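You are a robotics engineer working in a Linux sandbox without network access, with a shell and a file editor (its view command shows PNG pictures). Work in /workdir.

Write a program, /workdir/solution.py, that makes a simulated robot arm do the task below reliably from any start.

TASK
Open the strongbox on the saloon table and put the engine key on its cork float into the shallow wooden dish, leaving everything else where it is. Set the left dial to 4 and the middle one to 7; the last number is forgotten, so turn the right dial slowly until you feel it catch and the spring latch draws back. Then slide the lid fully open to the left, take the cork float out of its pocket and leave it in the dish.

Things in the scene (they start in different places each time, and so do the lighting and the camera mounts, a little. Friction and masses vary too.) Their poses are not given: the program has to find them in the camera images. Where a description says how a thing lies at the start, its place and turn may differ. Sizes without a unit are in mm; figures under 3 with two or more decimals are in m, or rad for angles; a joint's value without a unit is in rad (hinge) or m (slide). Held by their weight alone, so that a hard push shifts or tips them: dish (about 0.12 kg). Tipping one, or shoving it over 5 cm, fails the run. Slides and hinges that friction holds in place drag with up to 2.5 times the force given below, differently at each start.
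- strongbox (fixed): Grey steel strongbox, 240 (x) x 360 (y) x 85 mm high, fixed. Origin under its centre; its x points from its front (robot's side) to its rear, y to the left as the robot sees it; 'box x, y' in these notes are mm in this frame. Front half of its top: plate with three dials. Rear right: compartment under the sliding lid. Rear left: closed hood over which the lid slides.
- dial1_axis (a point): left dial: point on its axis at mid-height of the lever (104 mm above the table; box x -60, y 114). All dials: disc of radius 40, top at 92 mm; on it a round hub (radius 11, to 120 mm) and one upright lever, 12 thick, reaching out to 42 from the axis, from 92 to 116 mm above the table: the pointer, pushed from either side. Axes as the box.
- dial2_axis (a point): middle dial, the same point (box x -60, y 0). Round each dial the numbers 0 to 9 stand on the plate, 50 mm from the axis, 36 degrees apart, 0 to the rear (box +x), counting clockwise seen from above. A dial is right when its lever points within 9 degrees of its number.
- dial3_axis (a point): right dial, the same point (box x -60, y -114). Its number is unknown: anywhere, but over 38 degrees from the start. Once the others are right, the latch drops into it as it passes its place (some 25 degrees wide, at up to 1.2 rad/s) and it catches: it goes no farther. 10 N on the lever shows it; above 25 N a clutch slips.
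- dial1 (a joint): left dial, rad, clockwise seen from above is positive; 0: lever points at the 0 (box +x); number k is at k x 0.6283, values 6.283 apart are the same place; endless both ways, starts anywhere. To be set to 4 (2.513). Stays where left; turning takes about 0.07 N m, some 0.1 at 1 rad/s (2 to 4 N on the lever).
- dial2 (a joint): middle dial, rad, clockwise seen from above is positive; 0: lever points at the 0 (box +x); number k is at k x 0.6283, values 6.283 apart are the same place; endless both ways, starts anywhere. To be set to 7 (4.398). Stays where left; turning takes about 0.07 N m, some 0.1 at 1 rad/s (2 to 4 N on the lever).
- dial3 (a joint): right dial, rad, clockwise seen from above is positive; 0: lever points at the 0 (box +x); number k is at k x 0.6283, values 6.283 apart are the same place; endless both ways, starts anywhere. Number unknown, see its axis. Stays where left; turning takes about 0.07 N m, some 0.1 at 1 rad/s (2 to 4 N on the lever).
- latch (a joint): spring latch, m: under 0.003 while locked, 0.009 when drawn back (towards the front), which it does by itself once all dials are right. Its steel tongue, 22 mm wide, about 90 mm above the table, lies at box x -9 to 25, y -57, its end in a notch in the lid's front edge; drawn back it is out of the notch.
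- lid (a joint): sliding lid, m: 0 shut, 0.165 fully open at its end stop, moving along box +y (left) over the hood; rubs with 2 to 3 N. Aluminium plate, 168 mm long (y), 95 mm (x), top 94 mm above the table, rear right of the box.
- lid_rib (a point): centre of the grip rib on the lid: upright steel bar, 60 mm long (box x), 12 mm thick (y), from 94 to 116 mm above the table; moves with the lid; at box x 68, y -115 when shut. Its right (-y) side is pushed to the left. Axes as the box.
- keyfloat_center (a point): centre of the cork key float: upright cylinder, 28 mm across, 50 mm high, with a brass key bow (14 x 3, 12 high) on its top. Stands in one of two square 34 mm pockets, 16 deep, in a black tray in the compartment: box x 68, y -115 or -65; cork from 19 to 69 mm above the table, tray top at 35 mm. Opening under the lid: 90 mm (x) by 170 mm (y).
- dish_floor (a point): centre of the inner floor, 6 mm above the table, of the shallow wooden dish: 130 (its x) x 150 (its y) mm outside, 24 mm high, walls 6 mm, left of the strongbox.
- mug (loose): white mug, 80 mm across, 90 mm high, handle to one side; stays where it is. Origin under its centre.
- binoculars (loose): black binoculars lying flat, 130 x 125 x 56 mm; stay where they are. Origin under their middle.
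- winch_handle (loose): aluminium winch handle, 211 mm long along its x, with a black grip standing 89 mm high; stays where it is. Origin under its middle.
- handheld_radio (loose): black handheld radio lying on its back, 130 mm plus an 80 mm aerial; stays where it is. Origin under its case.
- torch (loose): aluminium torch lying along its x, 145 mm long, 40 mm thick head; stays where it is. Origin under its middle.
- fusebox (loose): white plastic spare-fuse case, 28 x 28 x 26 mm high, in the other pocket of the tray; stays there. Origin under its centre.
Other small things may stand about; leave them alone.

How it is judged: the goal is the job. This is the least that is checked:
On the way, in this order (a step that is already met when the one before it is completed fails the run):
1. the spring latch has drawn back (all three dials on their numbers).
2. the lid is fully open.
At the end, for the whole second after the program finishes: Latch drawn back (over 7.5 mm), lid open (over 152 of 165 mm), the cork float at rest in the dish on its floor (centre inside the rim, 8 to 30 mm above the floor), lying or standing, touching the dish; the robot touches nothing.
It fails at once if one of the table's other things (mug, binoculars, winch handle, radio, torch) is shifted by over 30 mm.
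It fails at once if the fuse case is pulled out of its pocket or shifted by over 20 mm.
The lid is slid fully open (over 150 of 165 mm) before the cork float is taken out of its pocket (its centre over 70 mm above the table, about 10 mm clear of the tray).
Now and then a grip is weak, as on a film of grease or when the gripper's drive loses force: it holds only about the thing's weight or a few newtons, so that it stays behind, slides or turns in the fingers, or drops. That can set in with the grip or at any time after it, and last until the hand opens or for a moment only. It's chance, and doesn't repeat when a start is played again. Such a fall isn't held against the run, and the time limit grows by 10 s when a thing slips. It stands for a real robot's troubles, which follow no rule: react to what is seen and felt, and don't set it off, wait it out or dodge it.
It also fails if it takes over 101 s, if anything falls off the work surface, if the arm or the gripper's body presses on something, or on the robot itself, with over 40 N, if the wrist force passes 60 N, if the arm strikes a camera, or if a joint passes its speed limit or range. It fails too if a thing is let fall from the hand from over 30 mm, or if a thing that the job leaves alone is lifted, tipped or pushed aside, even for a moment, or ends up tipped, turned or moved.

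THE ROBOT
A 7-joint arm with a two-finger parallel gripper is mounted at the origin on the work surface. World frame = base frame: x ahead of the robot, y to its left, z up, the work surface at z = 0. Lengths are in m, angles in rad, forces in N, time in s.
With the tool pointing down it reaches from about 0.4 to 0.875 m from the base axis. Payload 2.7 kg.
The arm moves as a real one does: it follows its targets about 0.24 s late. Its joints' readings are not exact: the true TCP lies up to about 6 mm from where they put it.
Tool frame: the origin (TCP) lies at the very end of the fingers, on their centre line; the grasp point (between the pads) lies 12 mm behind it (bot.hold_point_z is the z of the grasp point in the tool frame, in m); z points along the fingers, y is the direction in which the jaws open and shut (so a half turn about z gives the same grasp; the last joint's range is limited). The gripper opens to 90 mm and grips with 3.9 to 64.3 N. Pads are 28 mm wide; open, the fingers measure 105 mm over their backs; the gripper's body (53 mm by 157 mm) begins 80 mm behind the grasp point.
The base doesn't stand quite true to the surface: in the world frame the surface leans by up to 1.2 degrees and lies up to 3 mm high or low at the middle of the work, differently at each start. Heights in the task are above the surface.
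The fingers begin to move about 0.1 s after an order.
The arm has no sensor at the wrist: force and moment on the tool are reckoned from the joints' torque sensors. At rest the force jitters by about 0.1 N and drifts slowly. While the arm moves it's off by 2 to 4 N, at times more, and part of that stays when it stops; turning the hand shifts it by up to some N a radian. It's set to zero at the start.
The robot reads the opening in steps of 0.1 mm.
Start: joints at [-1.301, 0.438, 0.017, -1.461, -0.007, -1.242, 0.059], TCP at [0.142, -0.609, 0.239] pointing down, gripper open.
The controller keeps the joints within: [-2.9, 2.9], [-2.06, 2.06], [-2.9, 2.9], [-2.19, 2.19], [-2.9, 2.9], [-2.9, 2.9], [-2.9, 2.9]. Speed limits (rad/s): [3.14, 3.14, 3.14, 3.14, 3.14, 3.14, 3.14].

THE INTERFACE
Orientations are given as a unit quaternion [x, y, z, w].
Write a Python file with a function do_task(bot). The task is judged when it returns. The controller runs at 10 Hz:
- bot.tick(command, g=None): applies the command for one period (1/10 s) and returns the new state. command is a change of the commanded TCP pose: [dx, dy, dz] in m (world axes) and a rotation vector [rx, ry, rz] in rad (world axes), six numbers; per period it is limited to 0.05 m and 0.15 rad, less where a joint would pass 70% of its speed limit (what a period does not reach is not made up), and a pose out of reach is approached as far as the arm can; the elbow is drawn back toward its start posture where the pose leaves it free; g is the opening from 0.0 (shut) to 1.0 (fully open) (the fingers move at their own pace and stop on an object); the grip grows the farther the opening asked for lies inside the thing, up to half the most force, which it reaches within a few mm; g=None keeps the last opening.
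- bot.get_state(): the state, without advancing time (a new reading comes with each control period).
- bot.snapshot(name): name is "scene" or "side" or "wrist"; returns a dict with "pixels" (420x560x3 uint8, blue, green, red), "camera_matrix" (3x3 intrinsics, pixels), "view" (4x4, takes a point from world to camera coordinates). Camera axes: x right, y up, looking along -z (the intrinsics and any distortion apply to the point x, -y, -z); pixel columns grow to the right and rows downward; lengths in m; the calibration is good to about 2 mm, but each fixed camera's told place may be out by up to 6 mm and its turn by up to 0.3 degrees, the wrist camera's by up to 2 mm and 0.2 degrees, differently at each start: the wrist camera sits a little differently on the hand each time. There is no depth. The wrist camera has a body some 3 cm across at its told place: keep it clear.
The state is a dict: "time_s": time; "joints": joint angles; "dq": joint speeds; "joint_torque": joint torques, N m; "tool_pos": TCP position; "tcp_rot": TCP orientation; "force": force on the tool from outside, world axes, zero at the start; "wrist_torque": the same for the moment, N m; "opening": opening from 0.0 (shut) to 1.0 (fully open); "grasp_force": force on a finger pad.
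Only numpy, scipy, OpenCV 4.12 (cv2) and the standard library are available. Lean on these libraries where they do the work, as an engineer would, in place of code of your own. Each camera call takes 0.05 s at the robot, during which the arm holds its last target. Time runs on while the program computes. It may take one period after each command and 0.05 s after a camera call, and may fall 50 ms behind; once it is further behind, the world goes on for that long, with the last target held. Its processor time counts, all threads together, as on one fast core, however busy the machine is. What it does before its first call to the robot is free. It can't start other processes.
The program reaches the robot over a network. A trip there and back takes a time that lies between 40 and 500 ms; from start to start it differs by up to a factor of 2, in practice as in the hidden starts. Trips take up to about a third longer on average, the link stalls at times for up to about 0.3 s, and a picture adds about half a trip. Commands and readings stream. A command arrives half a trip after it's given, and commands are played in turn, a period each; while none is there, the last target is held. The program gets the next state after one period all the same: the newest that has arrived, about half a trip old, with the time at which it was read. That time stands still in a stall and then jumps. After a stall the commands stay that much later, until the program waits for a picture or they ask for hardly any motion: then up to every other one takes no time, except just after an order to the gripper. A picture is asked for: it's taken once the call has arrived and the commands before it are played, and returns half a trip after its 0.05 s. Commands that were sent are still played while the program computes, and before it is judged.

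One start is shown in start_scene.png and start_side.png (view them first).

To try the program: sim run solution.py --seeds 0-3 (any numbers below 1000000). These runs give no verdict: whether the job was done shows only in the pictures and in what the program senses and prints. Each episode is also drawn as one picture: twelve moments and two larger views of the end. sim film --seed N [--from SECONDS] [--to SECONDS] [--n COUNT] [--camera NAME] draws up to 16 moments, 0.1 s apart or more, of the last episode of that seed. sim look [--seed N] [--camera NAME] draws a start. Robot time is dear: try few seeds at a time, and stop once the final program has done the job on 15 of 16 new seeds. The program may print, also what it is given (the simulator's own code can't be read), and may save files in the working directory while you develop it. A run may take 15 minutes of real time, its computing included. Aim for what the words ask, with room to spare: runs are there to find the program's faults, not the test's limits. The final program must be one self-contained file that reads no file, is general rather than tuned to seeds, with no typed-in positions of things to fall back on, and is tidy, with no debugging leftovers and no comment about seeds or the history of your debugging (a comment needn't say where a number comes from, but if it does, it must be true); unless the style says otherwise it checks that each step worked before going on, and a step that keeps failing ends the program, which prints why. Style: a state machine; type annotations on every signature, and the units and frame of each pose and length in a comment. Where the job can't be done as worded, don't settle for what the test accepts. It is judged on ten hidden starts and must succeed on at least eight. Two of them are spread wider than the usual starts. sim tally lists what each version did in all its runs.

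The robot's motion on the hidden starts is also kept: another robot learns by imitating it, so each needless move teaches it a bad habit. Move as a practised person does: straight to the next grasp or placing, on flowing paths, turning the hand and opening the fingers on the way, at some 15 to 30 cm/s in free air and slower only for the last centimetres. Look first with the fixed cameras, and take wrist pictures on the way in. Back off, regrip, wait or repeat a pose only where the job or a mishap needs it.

View /workdir/start_scene.png

View /workdir/start_side.png

```bash
cd /workdir; ls -la; sim --help; sim run --help; sim look --help; sim film --help; nproc; python3 -V
```

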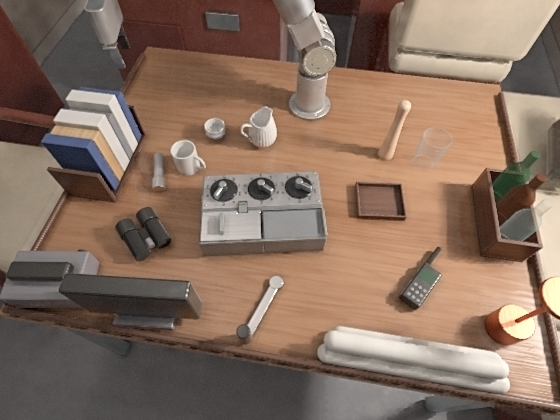

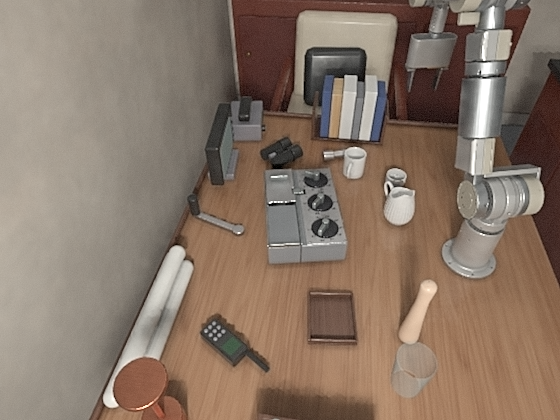

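```text
total 676
drwxr-xr-x  3 agent agent   4096 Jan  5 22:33 .
drwxr-xr-x 23 root  root    4096 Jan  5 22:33 ..
drwxr-xr-x  2 agent agent   4096 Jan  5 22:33 pics
-rw-r--r--  1 agent agent 333697 Jan  1  1970 start_scene.png
-rw-r--r--  1 agent agent 339973 Jan  1  1970 start_side.png
usage: sim [-h] {run,look,film,tally} ...

positional arguments:
  {run,look,film,tally}

options:
  -h, --help            show this help message and exit
usage: sim run [-h] [--seeds SEEDS] [--film] program

positional arguments:
  program

options:
  -h, --help     show this help message and exit
  --seeds SEEDS
  --film
usage: sim look [-h] [--seed SEED] [--camera CAMERA]

options:
  -h, --help       show this help message and exit
  --seed SEED
  --camera CAMERA
usage: sim film [-h] [--seed SEED] [--from START] [--to STOP] [--n N]
                [--camera CAMERA]

options:
  -h, --help       show this help message and exit
  --seed SEED
  --from START
  --to STOP
  --n N
  --camera CAMERA
4
Python 3.13.15
```

```bash
cd /workdir; for s in 0 1 2; do sim look --seed $s; done; sim look --seed 0 --camera wrist; ls -la pics; sim tally; python3 -c "import cv2,scipy,numpy;print(cv2.__version__,scipy.__version__,numpy.__version__)"; pip list 2>/dev/null
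```

```text
picture: /workdir/pics/look_1.png
picture: /workdir/pics/look_2.png
picture: /workdir/pics/look_3.png
picture: /workdir/pics/look_4.png
total 1252
drwxr-xr-x 2 agent agent   4096 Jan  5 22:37 .
drwxr-xr-x 3 agent agent   4096 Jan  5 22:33 ..
-rw-r--r-- 1 agent agent 331293 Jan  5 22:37 look_1.png
-rw-r--r-- 1 agent agent 321323 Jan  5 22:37 look_2.png
-rw-r--r-- 1 agent agent 329873 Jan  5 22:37 look_3.png
-rw-r--r-- 1 agent agent 285867 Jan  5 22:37 look_4.png
no runs yet
4.12.0 1.16.1 2.3.5
```

```bash
cd /workdir; python3 -c "
import cv2,numpy as np
a=[cv2.imread(f'pics/look_{i}.png') for i in range(1,5)]
print([x.shape for x in a])
cv2.imwrite('m.png',np.vstack([np.hstack(a[:2]),np.hstack(a[2:])]))"
```

View /workdir/m.png

```text
[(420, 560, 3), (420, 560, 3), (420, 560, 3), (420, 560, 3)]
```

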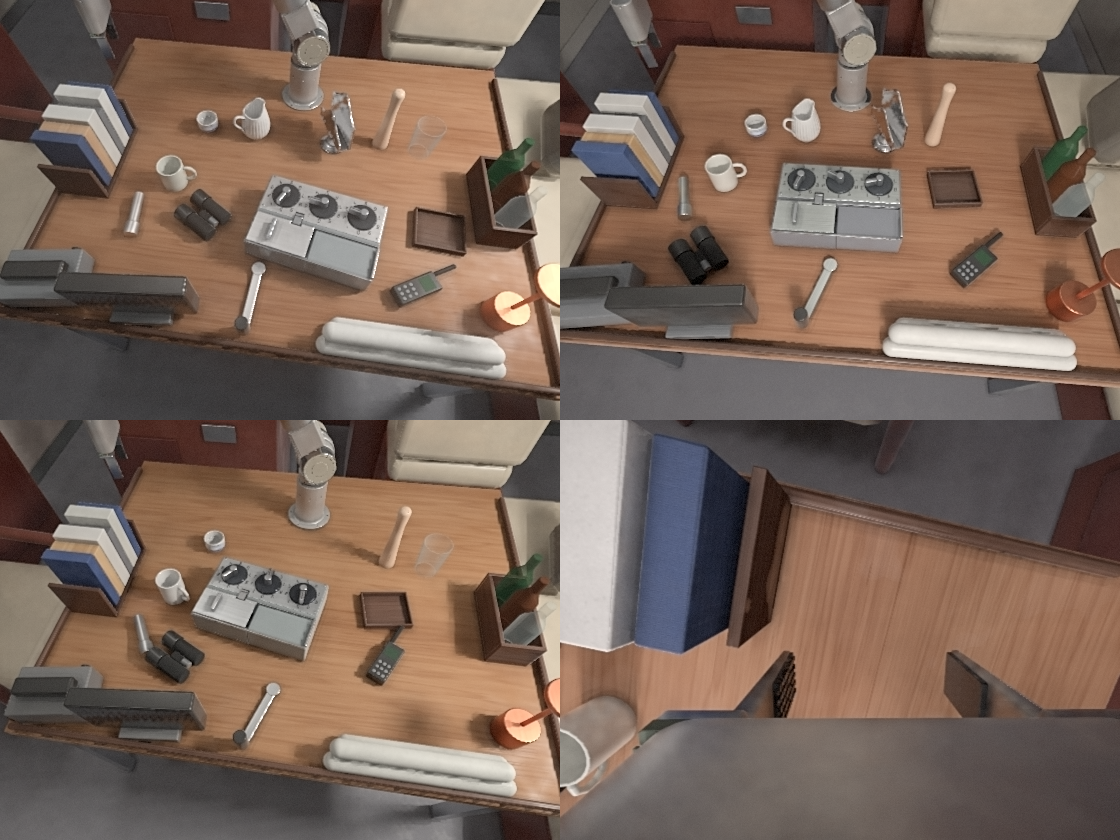

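```bash
cd /workdir; mkdir -p data; cat > probe0.py <<'E'
import numpy as np, pickle, os, time
def do_task(bot):
    np.set_printoptions(precision=4,suppress=True)
    s=bot.get_state(); 
    d={n:bot.snapshot(n) for n in ('scene','side','wrist')}
    d['state']=s
    k=int(abs(d['scene']['view'][0,3])*1e6)%100000
    pickle.dump(d,open(f'data/start_{k}.pkl','wb'))
    print(k,s,bot.hold_point_z,bot.get_state()['time_s'])
    for n in ('scene','side','wrist'):
        print(n,d[n].keys(),d[n]['camera_matrix'],np.linalg.inv(d[n]['view']))
E
time sim run probe0.py --seeds 0-3; ls data
```

```text
seed 0: ran (1.91 s)
  peaks (forces smoothed over 0.04 s; joint_speed as a share of its limit): {'wrist_N': 0.02, 'joint_speed': 0.0}
  printed:
    99782 {'time_s': 0.0, 'joints': array([-1.3009,  0.4393,  0.0166, -1.4623, -0.0073, -1.2418,  0.0585]), 'dq': array([-0.001 , -0.0003, -0.0008, -0.0008,  0.0002,  0.0026,  0.0007]), 'joint_torque': array([ -0.1239, -28.1977,  -1.0282,  11.5092,  -0.5458,   0.0345,
             0.0073]), 'tool_pos': array([ 0.1417, -0.6083,  0.2376]), 'tcp_rot': array([ 0.7832, -0.6218, -0.0006, -0.0006]), 'force': array([0., 0., 0.]), 'wrist_torque': array([-0.0022, -0.0014, -0.0033]), 'grasp_force': 0.0, 'opening': 1.0006808035714285} -0.0115 0.5583
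    scene dict_keys(['pixels', 'camera_matrix', 'view']) [[363.8705   0.     275.2055]
     [  0.     363.8705 214.2616]
     [  0.       0.       1.    ]] [[-0.1354 -0.8618  0.4889  1.0871]
     [ 0.9906 -0.1263  0.0519  0.0307]
     [ 0.017   0.4913  0.8708  1.0033]
     [ 0.      0.      0.      1.    ]]
    side dict_keys(['pixels', 'camera_matrix', 'view']) [[405.7527   0.     279.9367]
     [  0.     405.7527 212.9374]
     [  0.       0.       1.    ]] [[-0.9836  0.1366 -0.118   0.4321]
     [-0.18   -0.6926  0.6985  0.8727]
     [ 0.0137  0.7083  0.7058  1.0079]
     [ 0.      0.      0.      1.    ]]
    wrist dict_keys(['pixels', 'camera_matrix', 'view']) [[314.3068   0.     282.7749]
     [  0.     314.3068 209.4384]
     [  0.       0.       1.    ]] [[-0.9738  0.2215  0.0511  0.1714]
     [-0.2274 -0.9491 -0.218  -0.6694]
     [ 0.0002 -0.2239  0.9746  0.4174]
     [ 0.      0.      0.      1.    ]]
seed 1: ran (1.95 s)
  peaks (forces smoothed over 0.04 s; joint_speed as a share of its limit): {'wrist_N': 0.02, 'joint_speed': 0.0}
  printed:
    60851 {'time_s': 0.0, 'joints': array([-1.3009,  0.4393,  0.0165, -1.4623, -0.0073, -1.2418,  0.0585]), 'dq': array([-0.001 , -0.    ,  0.0009,  0.0001,  0.0007,  0.002 ,  0.0006]), 'joint_torque': array([  0.4549, -36.4925,  -0.7956,  11.4758,  -0.4972,   0.0214,
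             0.0073]), 'tool_pos': array([ 0.1417, -0.6083,  0.2376]), 'tcp_rot': array([ 0.7832, -0.6218, -0.0006, -0.0005]), 'force': array([0., 0., 0.]), 'wrist_torque': array([ 0.0033, -0.0075,  0.0022]), 'grasp_force': 0.0, 'opening': 1.0006808035714285} -0.0115 0.6
    scene dict_keys(['pixels', 'camera_matrix', 'view']) [[363.8705   0.     275.2055]
     [  0.     363.8705 214.2616]
     [  0.       0.       1.    ]] [[-0.0765 -0.8522  0.5177  1.1058]
     [ 0.9971 -0.0678  0.0356  0.0192]
     [ 0.0048  0.5189  0.8548  0.9544]
     [ 0.      0.      0.      1.    ]]
    side dict_keys(['pixels', 'camera_matrix', 'view']) [[405.7527   0.     279.9367]
     [  0.     405.7527 212.9374]
     [  0.       0.       1.    ]] [[-0.9891  0.1044 -0.1037  0.4477]
     [-0.1471 -0.6946  0.7042  0.8997]
     [ 0.0015  0.7117  0.7024  1.0117]
     [ 0.      0.      0.      1.    ]]
    wrist dict_keys(['pixels', 'camera_matrix', 'view']) [[314.3068   0.     282.7749]
     [  0.     314.3068 209.4384]
     [  0.       0.       1.    ]] [[-0.9738  0.2215  0.0511  0.1713]
     [-0.2273 -0.9491 -0.218  -0.6694]
     [ 0.0002 -0.2239  0.9746  0.4174]
     [ 0.      0.      0.      1.    ]]
seed 2: ran (2.31 s)
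  peaks (forces smoothed over 0.04 s; joint_speed as a share of its limit): {'wrist_N': 0.03, 'joint_speed': 0.0}
  printed:
    21253 {'time_s': 0.0, 'joints': array([-1.3009,  0.4393,  0.0166, -1.4623, -0.0073, -1.2418,  0.0585]), 'dq': array([ 0.0006,  0.0005,  0.0005, -0.0004,  0.0005, -0.0003,  0.    ]), 'joint_torque': array([ -0.261 , -36.1466,  -1.0906,  11.5183,  -0.5534,   0.0386,
            -0.0013]), 'tool_pos': array([ 0.1417, -0.6083,  0.2376]), 'tcp_rot': array([ 0.7832, -0.6218, -0.0006, -0.0005]), 'force': array([0., 0., 0.]), 'wrist_torque': array([ 0.0008,  0.0043, -0.0023]), 'grasp_force': 0.0, 'opening': 1.0006808035714285} -0.0115 0.9167
    scene dict_keys(['pixels', 'camera_matrix', 'view']) [[363.8705   0.     275.2055]
     [  0.     363.8705 214.2616]
     [  0.       0.       1.    ]] [[-0.1445 -0.8586  0.4918  1.1019]
     [ 0.9895 -0.1268  0.0694  0.0357]
     [ 0.0027  0.4967  0.8679  0.9871]
     [ 0.      0.      0.      1.    ]]
    side dict_keys(['pixels', 'camera_matrix', 'view']) [[405.7527   0.     279.9367]
     [  0.     405.7527 212.9374]
     [  0.       0.       1.    ]] [[-0.9834  0.1273 -0.1296  0.4244]
     [-0.1816 -0.6997  0.691   0.8872]
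     [-0.0028  0.703   0.7112  1.0444]
     [ 0.      0.      0.      1.    ]]
    wrist dict_keys(['pixels', 'camera_matrix', 'view']) [[314.3068   0.     282.7749]
     [  0.     314.3068 209.4384]
     [  0.       0.       1.    ]] [[-0.9738  0.2216  0.0511  0.1714]
     [-0.2274 -0.9491 -0.218  -0.6694]
     [ 0.0002 -0.2239  0.9746  0.4174]
     [ 0.      0.      0.      1.    ]]
seed 3: ran (2.0 s)
  peaks (forces smoothed over 0.04 s; joint_speed as a share of its limit): {'wrist_N': 0.04, 'joint_speed': 0.0}
  printed:
    10050 {'time_s': 0.0, 'joints': array([-1.3009,  0.4393,  0.0166, -1.4623, -0.0073, -1.2418,  0.0585]), 'dq': array([-0.    ,  0.0006, -0.0002, -0.0007, -0.0001, -0.0008,  0.0002]), 'joint_torque': array([ -0.6029, -28.5077,  -1.2917,  11.4416,  -0.5799,   0.0172,
             0.0088]), 'tool_pos': array([ 0.1417, -0.6083,  0.2376]), 'tcp_rot': array([ 0.7832, -0.6218, -0.0006, -0.0006]), 'force': array([0., 0., 0.]), 'wrist_torque': array([-0.0022, -0.003 , -0.0046]), 'grasp_force': 0.0, 'opening': 1.0006808035714285} -0.0115 0.6417
    scene dict_keys(['pixels', 'camera_matrix', 'view']) [[363.8705   0.     275.2055]
     [  0.     363.8705 214.2616]
     [  0.       0.       1.    ]] [[-0.1245 -0.8707  0.4759  1.0856]
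     [ 0.9922 -0.1085  0.0611  0.0268]
     [-0.0016  0.4798  0.8774  0.9953]
     [ 0.      0.      0.      1.    ]]
    side dict_keys(['pixels', 'camera_matrix', 'view']) [[405.7527   0.     279.9367]
     [  0.     405.7527 212.9374]
     [  0.       0.       1.    ]] [[-0.9848  0.1084 -0.1358  0.3916]
     [-0.1732 -0.6711  0.7208  0.902 ]
     [-0.013   0.7334  0.6797  0.9952]
     [ 0.      0.      0.      1.    ]]
    wrist dict_keys(['pixels', 'camera_matrix', 'view']) [[314.3068   0.     282.7749]
     [  0.     314.3068 209.4384]
     [  0.       0.       1.    ]] [[-0.9738  0.2216  0.0511  0.1714]
     [-0.2274 -0.9491 -0.218  -0.6694]
     [ 0.0002 -0.2239  0.9746  0.4174]
     [ 0.      0.      0.      1.    ]]
4 run
start_10050.pkl
start_21253.pkl
start_60851.pkl
start_99782.pkl

real	0m4.648s
user	0m0.018s
sys	0m0.011s
```

```bash
cd /workdir; cat > u.py <<'E'
import numpy as np, cv2, pickle, glob
np.set_printoptions(precision=4,suppress=True,linewidth=160)
def project(s,P):
    P=np.asarray(P,float); c=P@s['view'][:3,:3].T+s['view'][:3,3]
    c=c*[1,-1,-1]; uv=c@s['camera_matrix'].T
    return uv[...,:2]/uv[...,2:]
def rect(s,z,x0,x1,y0,y1,res):
    X,Y=np.meshgrid(np.arange(x1,x0,-res),np.arange(y1,y0,-res),indexing='ij')
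    uv=project(s,np.dstack([X,Y,np.full_like(X,z)])).astype(np.float32)
    return cv2.remap(s['pixels'],uv[...,0],uv[...,1],cv2.INTER_CUBIC)
E
python3 -c "
from u import *
rows=[]
for k in (99782,60851,21253,10050):
    d=pickle.load(open(f'data/start_{k}.pkl','rb'))
    rows.append(np.hstack([rect(d[n],.092,.3,.72,-.35,.55,.001) for n in ('scene','side')]))
cv2.imwrite('m.png',np.vstack(rows))"
```

View /workdir/m.png

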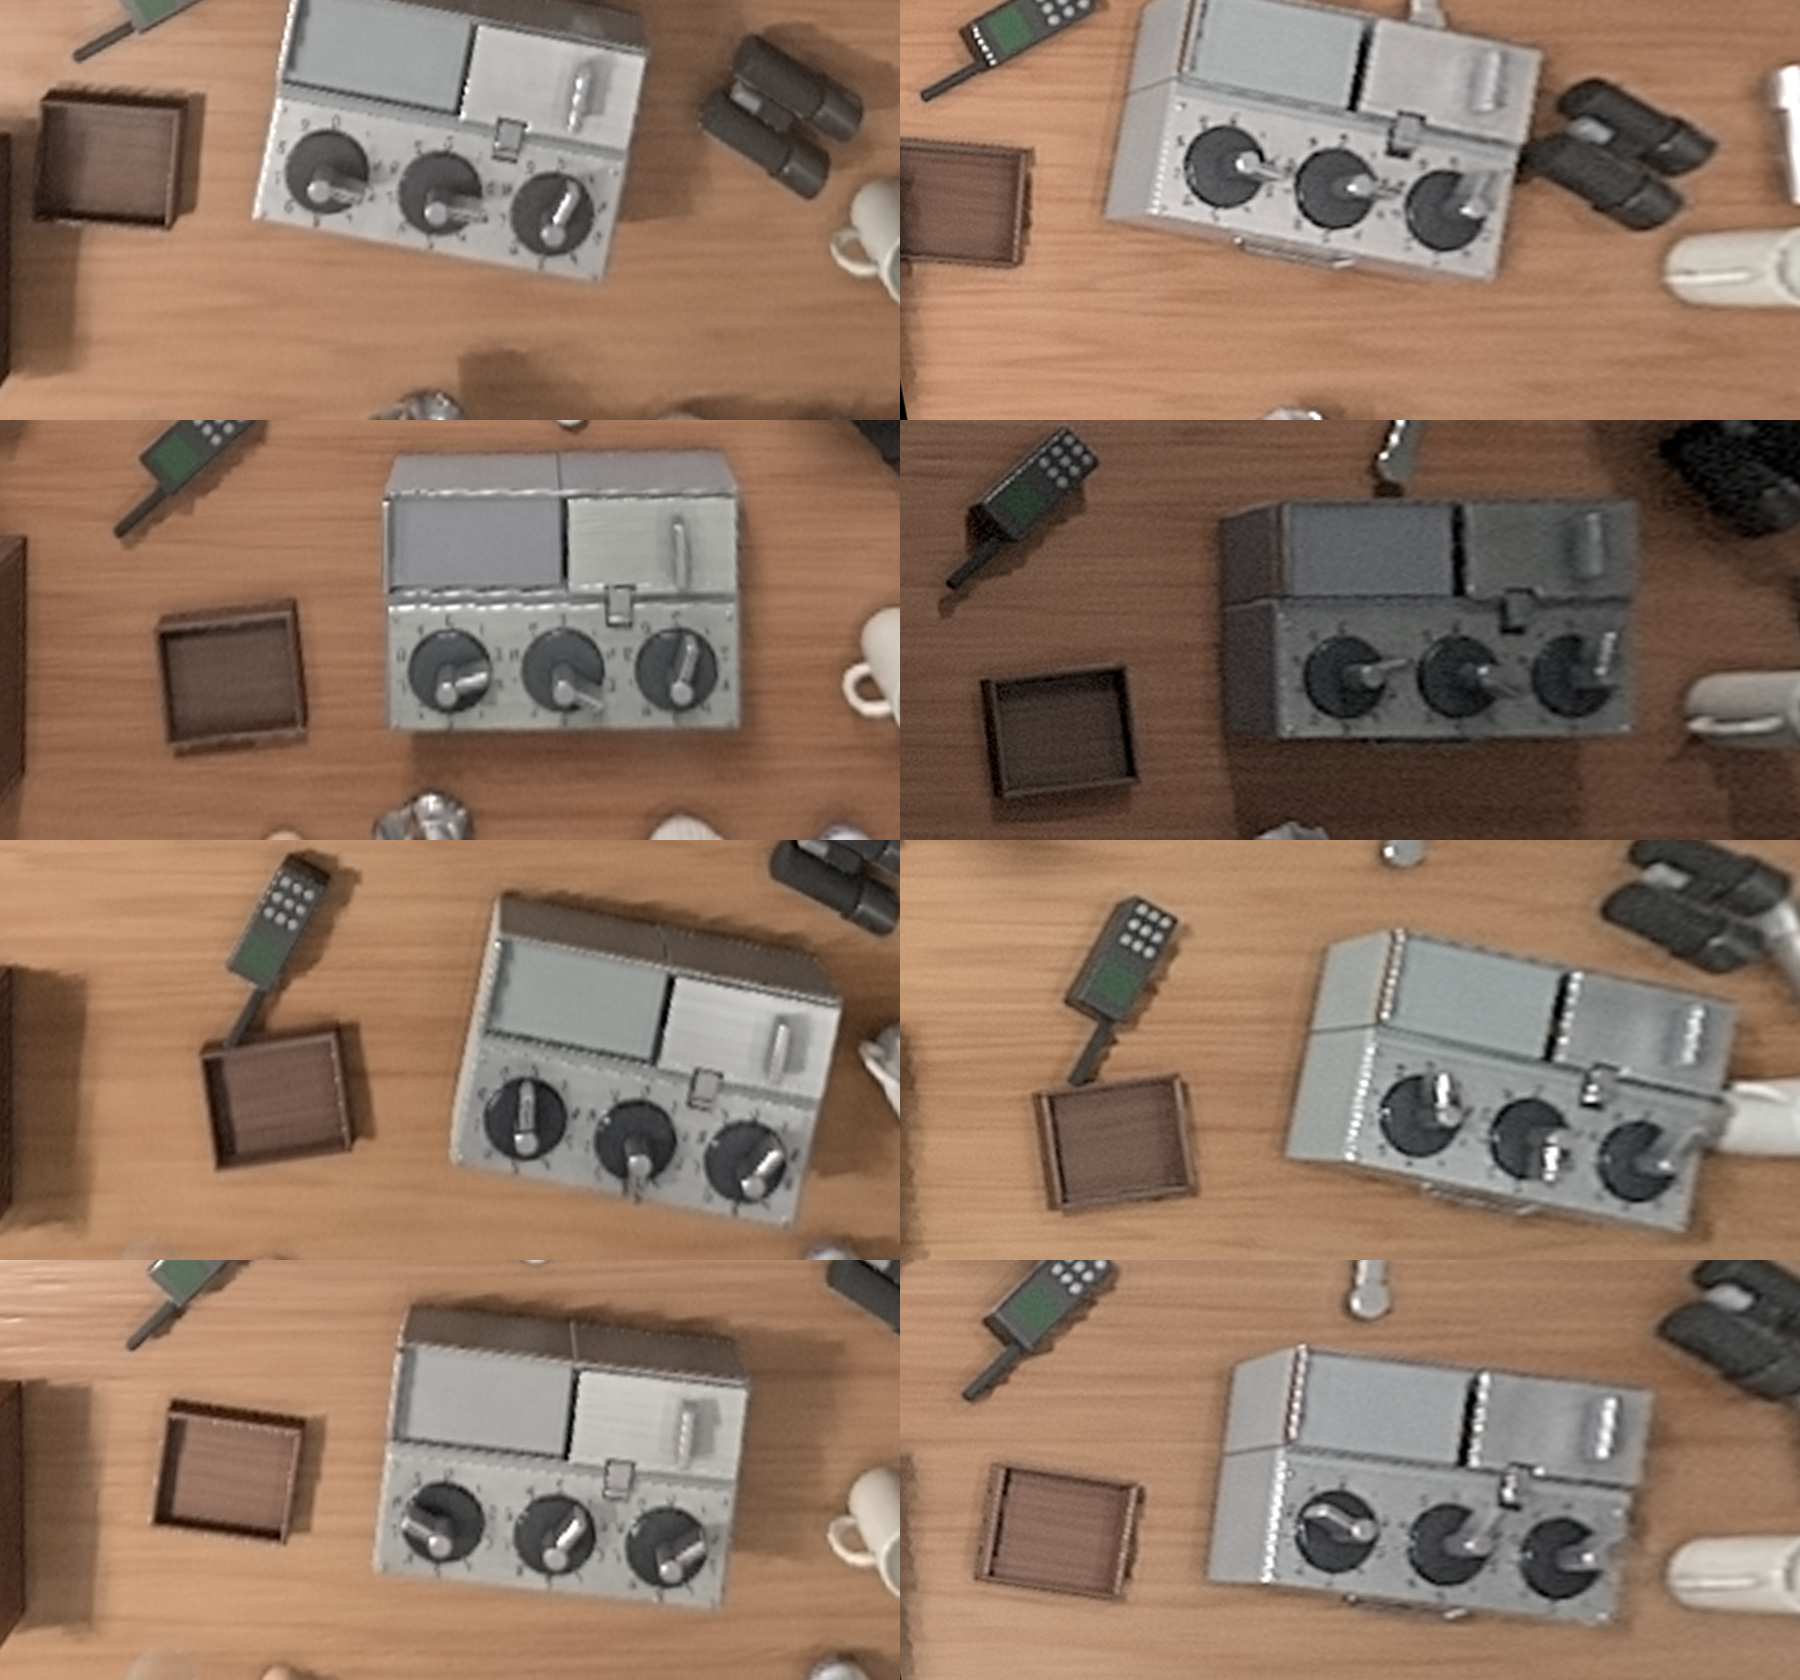

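```bash
cd /workdir; cat >> u.py <<'E'
def ray(s,uv):
    T=np.linalg.inv(s['view']); d=np.linalg.solve(s['camera_matrix'],[uv[0],uv[1],1])*[1,-1,-1]
    d=T[:3,:3]@d; return T[:3,3],d/np.linalg.norm(d)
def tri(*rs):
    A=sum(np.eye(3)-np.outer(d,d) for o,d in rs); b=sum((np.eye(3)-np.outer(d,d))@o for o,d in rs)
    return np.linalg.solve(A,b)
def coarse(snaps):
    res=.003; xs=np.arange(.25,.85,res); ys=np.arange(-.45,.45,res)
    X,Y=np.meshgrid(xs,ys,indexing='ij')
    k=np.arange(-18,19)*res; r=np.hypot(*np.meshgrid(k,k))
    a=((r>.043)&(r<.054))*1.; b=((r>.022)&(r<.038))*1.
    tot=0
    for s in snaps:
        uv=project(s,np.dstack([X,Y,np.full_like(X,.092)])).astype(np.float32)
        g=cv2.remap(s['pixels'][...,0].astype(np.float32),uv[...,0],uv[...,1],cv2.INTER_LINEAR,borderMode=cv2.BORDER_REPLICATE)
        tot=tot+cv2.filter2D(np.log(g+10),-1,a/a.sum()-b/b.sum())
    best=(-9,)
    for yaw in np.radians(np.arange(-45,45.1,1.5)):
        dx,dy=-np.sin(yaw)*.114/res,np.cos(yaw)*.114/res
        sh=[cv2.warpAffine(tot,np.array([[1,0,q*dy],[0,1,q*dx]]),tot.shape[::-1]) for q in(1,-1)]
        sc=np.minimum(np.minimum(*sh),tot)+(sh[0]+sh[1]+tot)/3
        i,j=np.unravel_index(sc.argmax(),sc.shape)
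        if sc[i,j]>best[0]: best=(sc[i,j],xs[i],ys[j],yaw)
    return best
E
python3 -c "
from u import *
import time
for k in (99782,60851,21253,10050):
    d=pickle.load(open(f'data/start_{k}.pkl','rb'))
    t=time.time()
    print(np.array([coarse([d['scene']]),coarse([d['side']]),coarse([d['scene'],d['side']])]),time.time()-t)
d=pickle.load(open(f'data/start_99782.pkl','rb'))
cv2.imwrite('m.png',np.vstack([cv2.resize(d[n]['pixels'][:280],None,fx=2.5,fy=2.5,interpolation=cv2.INTER_CUBIC) for n in ('scene','side')]))
"
```

View /workdir/m.png

```text
[[ 1.1326  0.526   0.111  -0.1833]
 [ 1.2858  0.532   0.117  -0.2094]
 [ 2.2419  0.529   0.114  -0.1833]] 0.11536455154418945
[[ 0.9114  0.469  -0.012   0.0262]
 [ 1.093   0.46   -0.006   0.    ]
 [ 1.7913  0.466  -0.009   0.    ]] 0.11028075218200684
[[ 1.1547  0.418  -0.087  -0.1833]
 [ 1.1123  0.421  -0.078  -0.1833]
 [ 2.0925  0.421  -0.081  -0.2094]] 0.10746312141418457
[[ 1.251   0.445  -0.006  -0.1047]
 [ 1.2614  0.433   0.003  -0.1309]
 [ 2.1004  0.439  -0.003  -0.1047]] 0.11382269859313965
```

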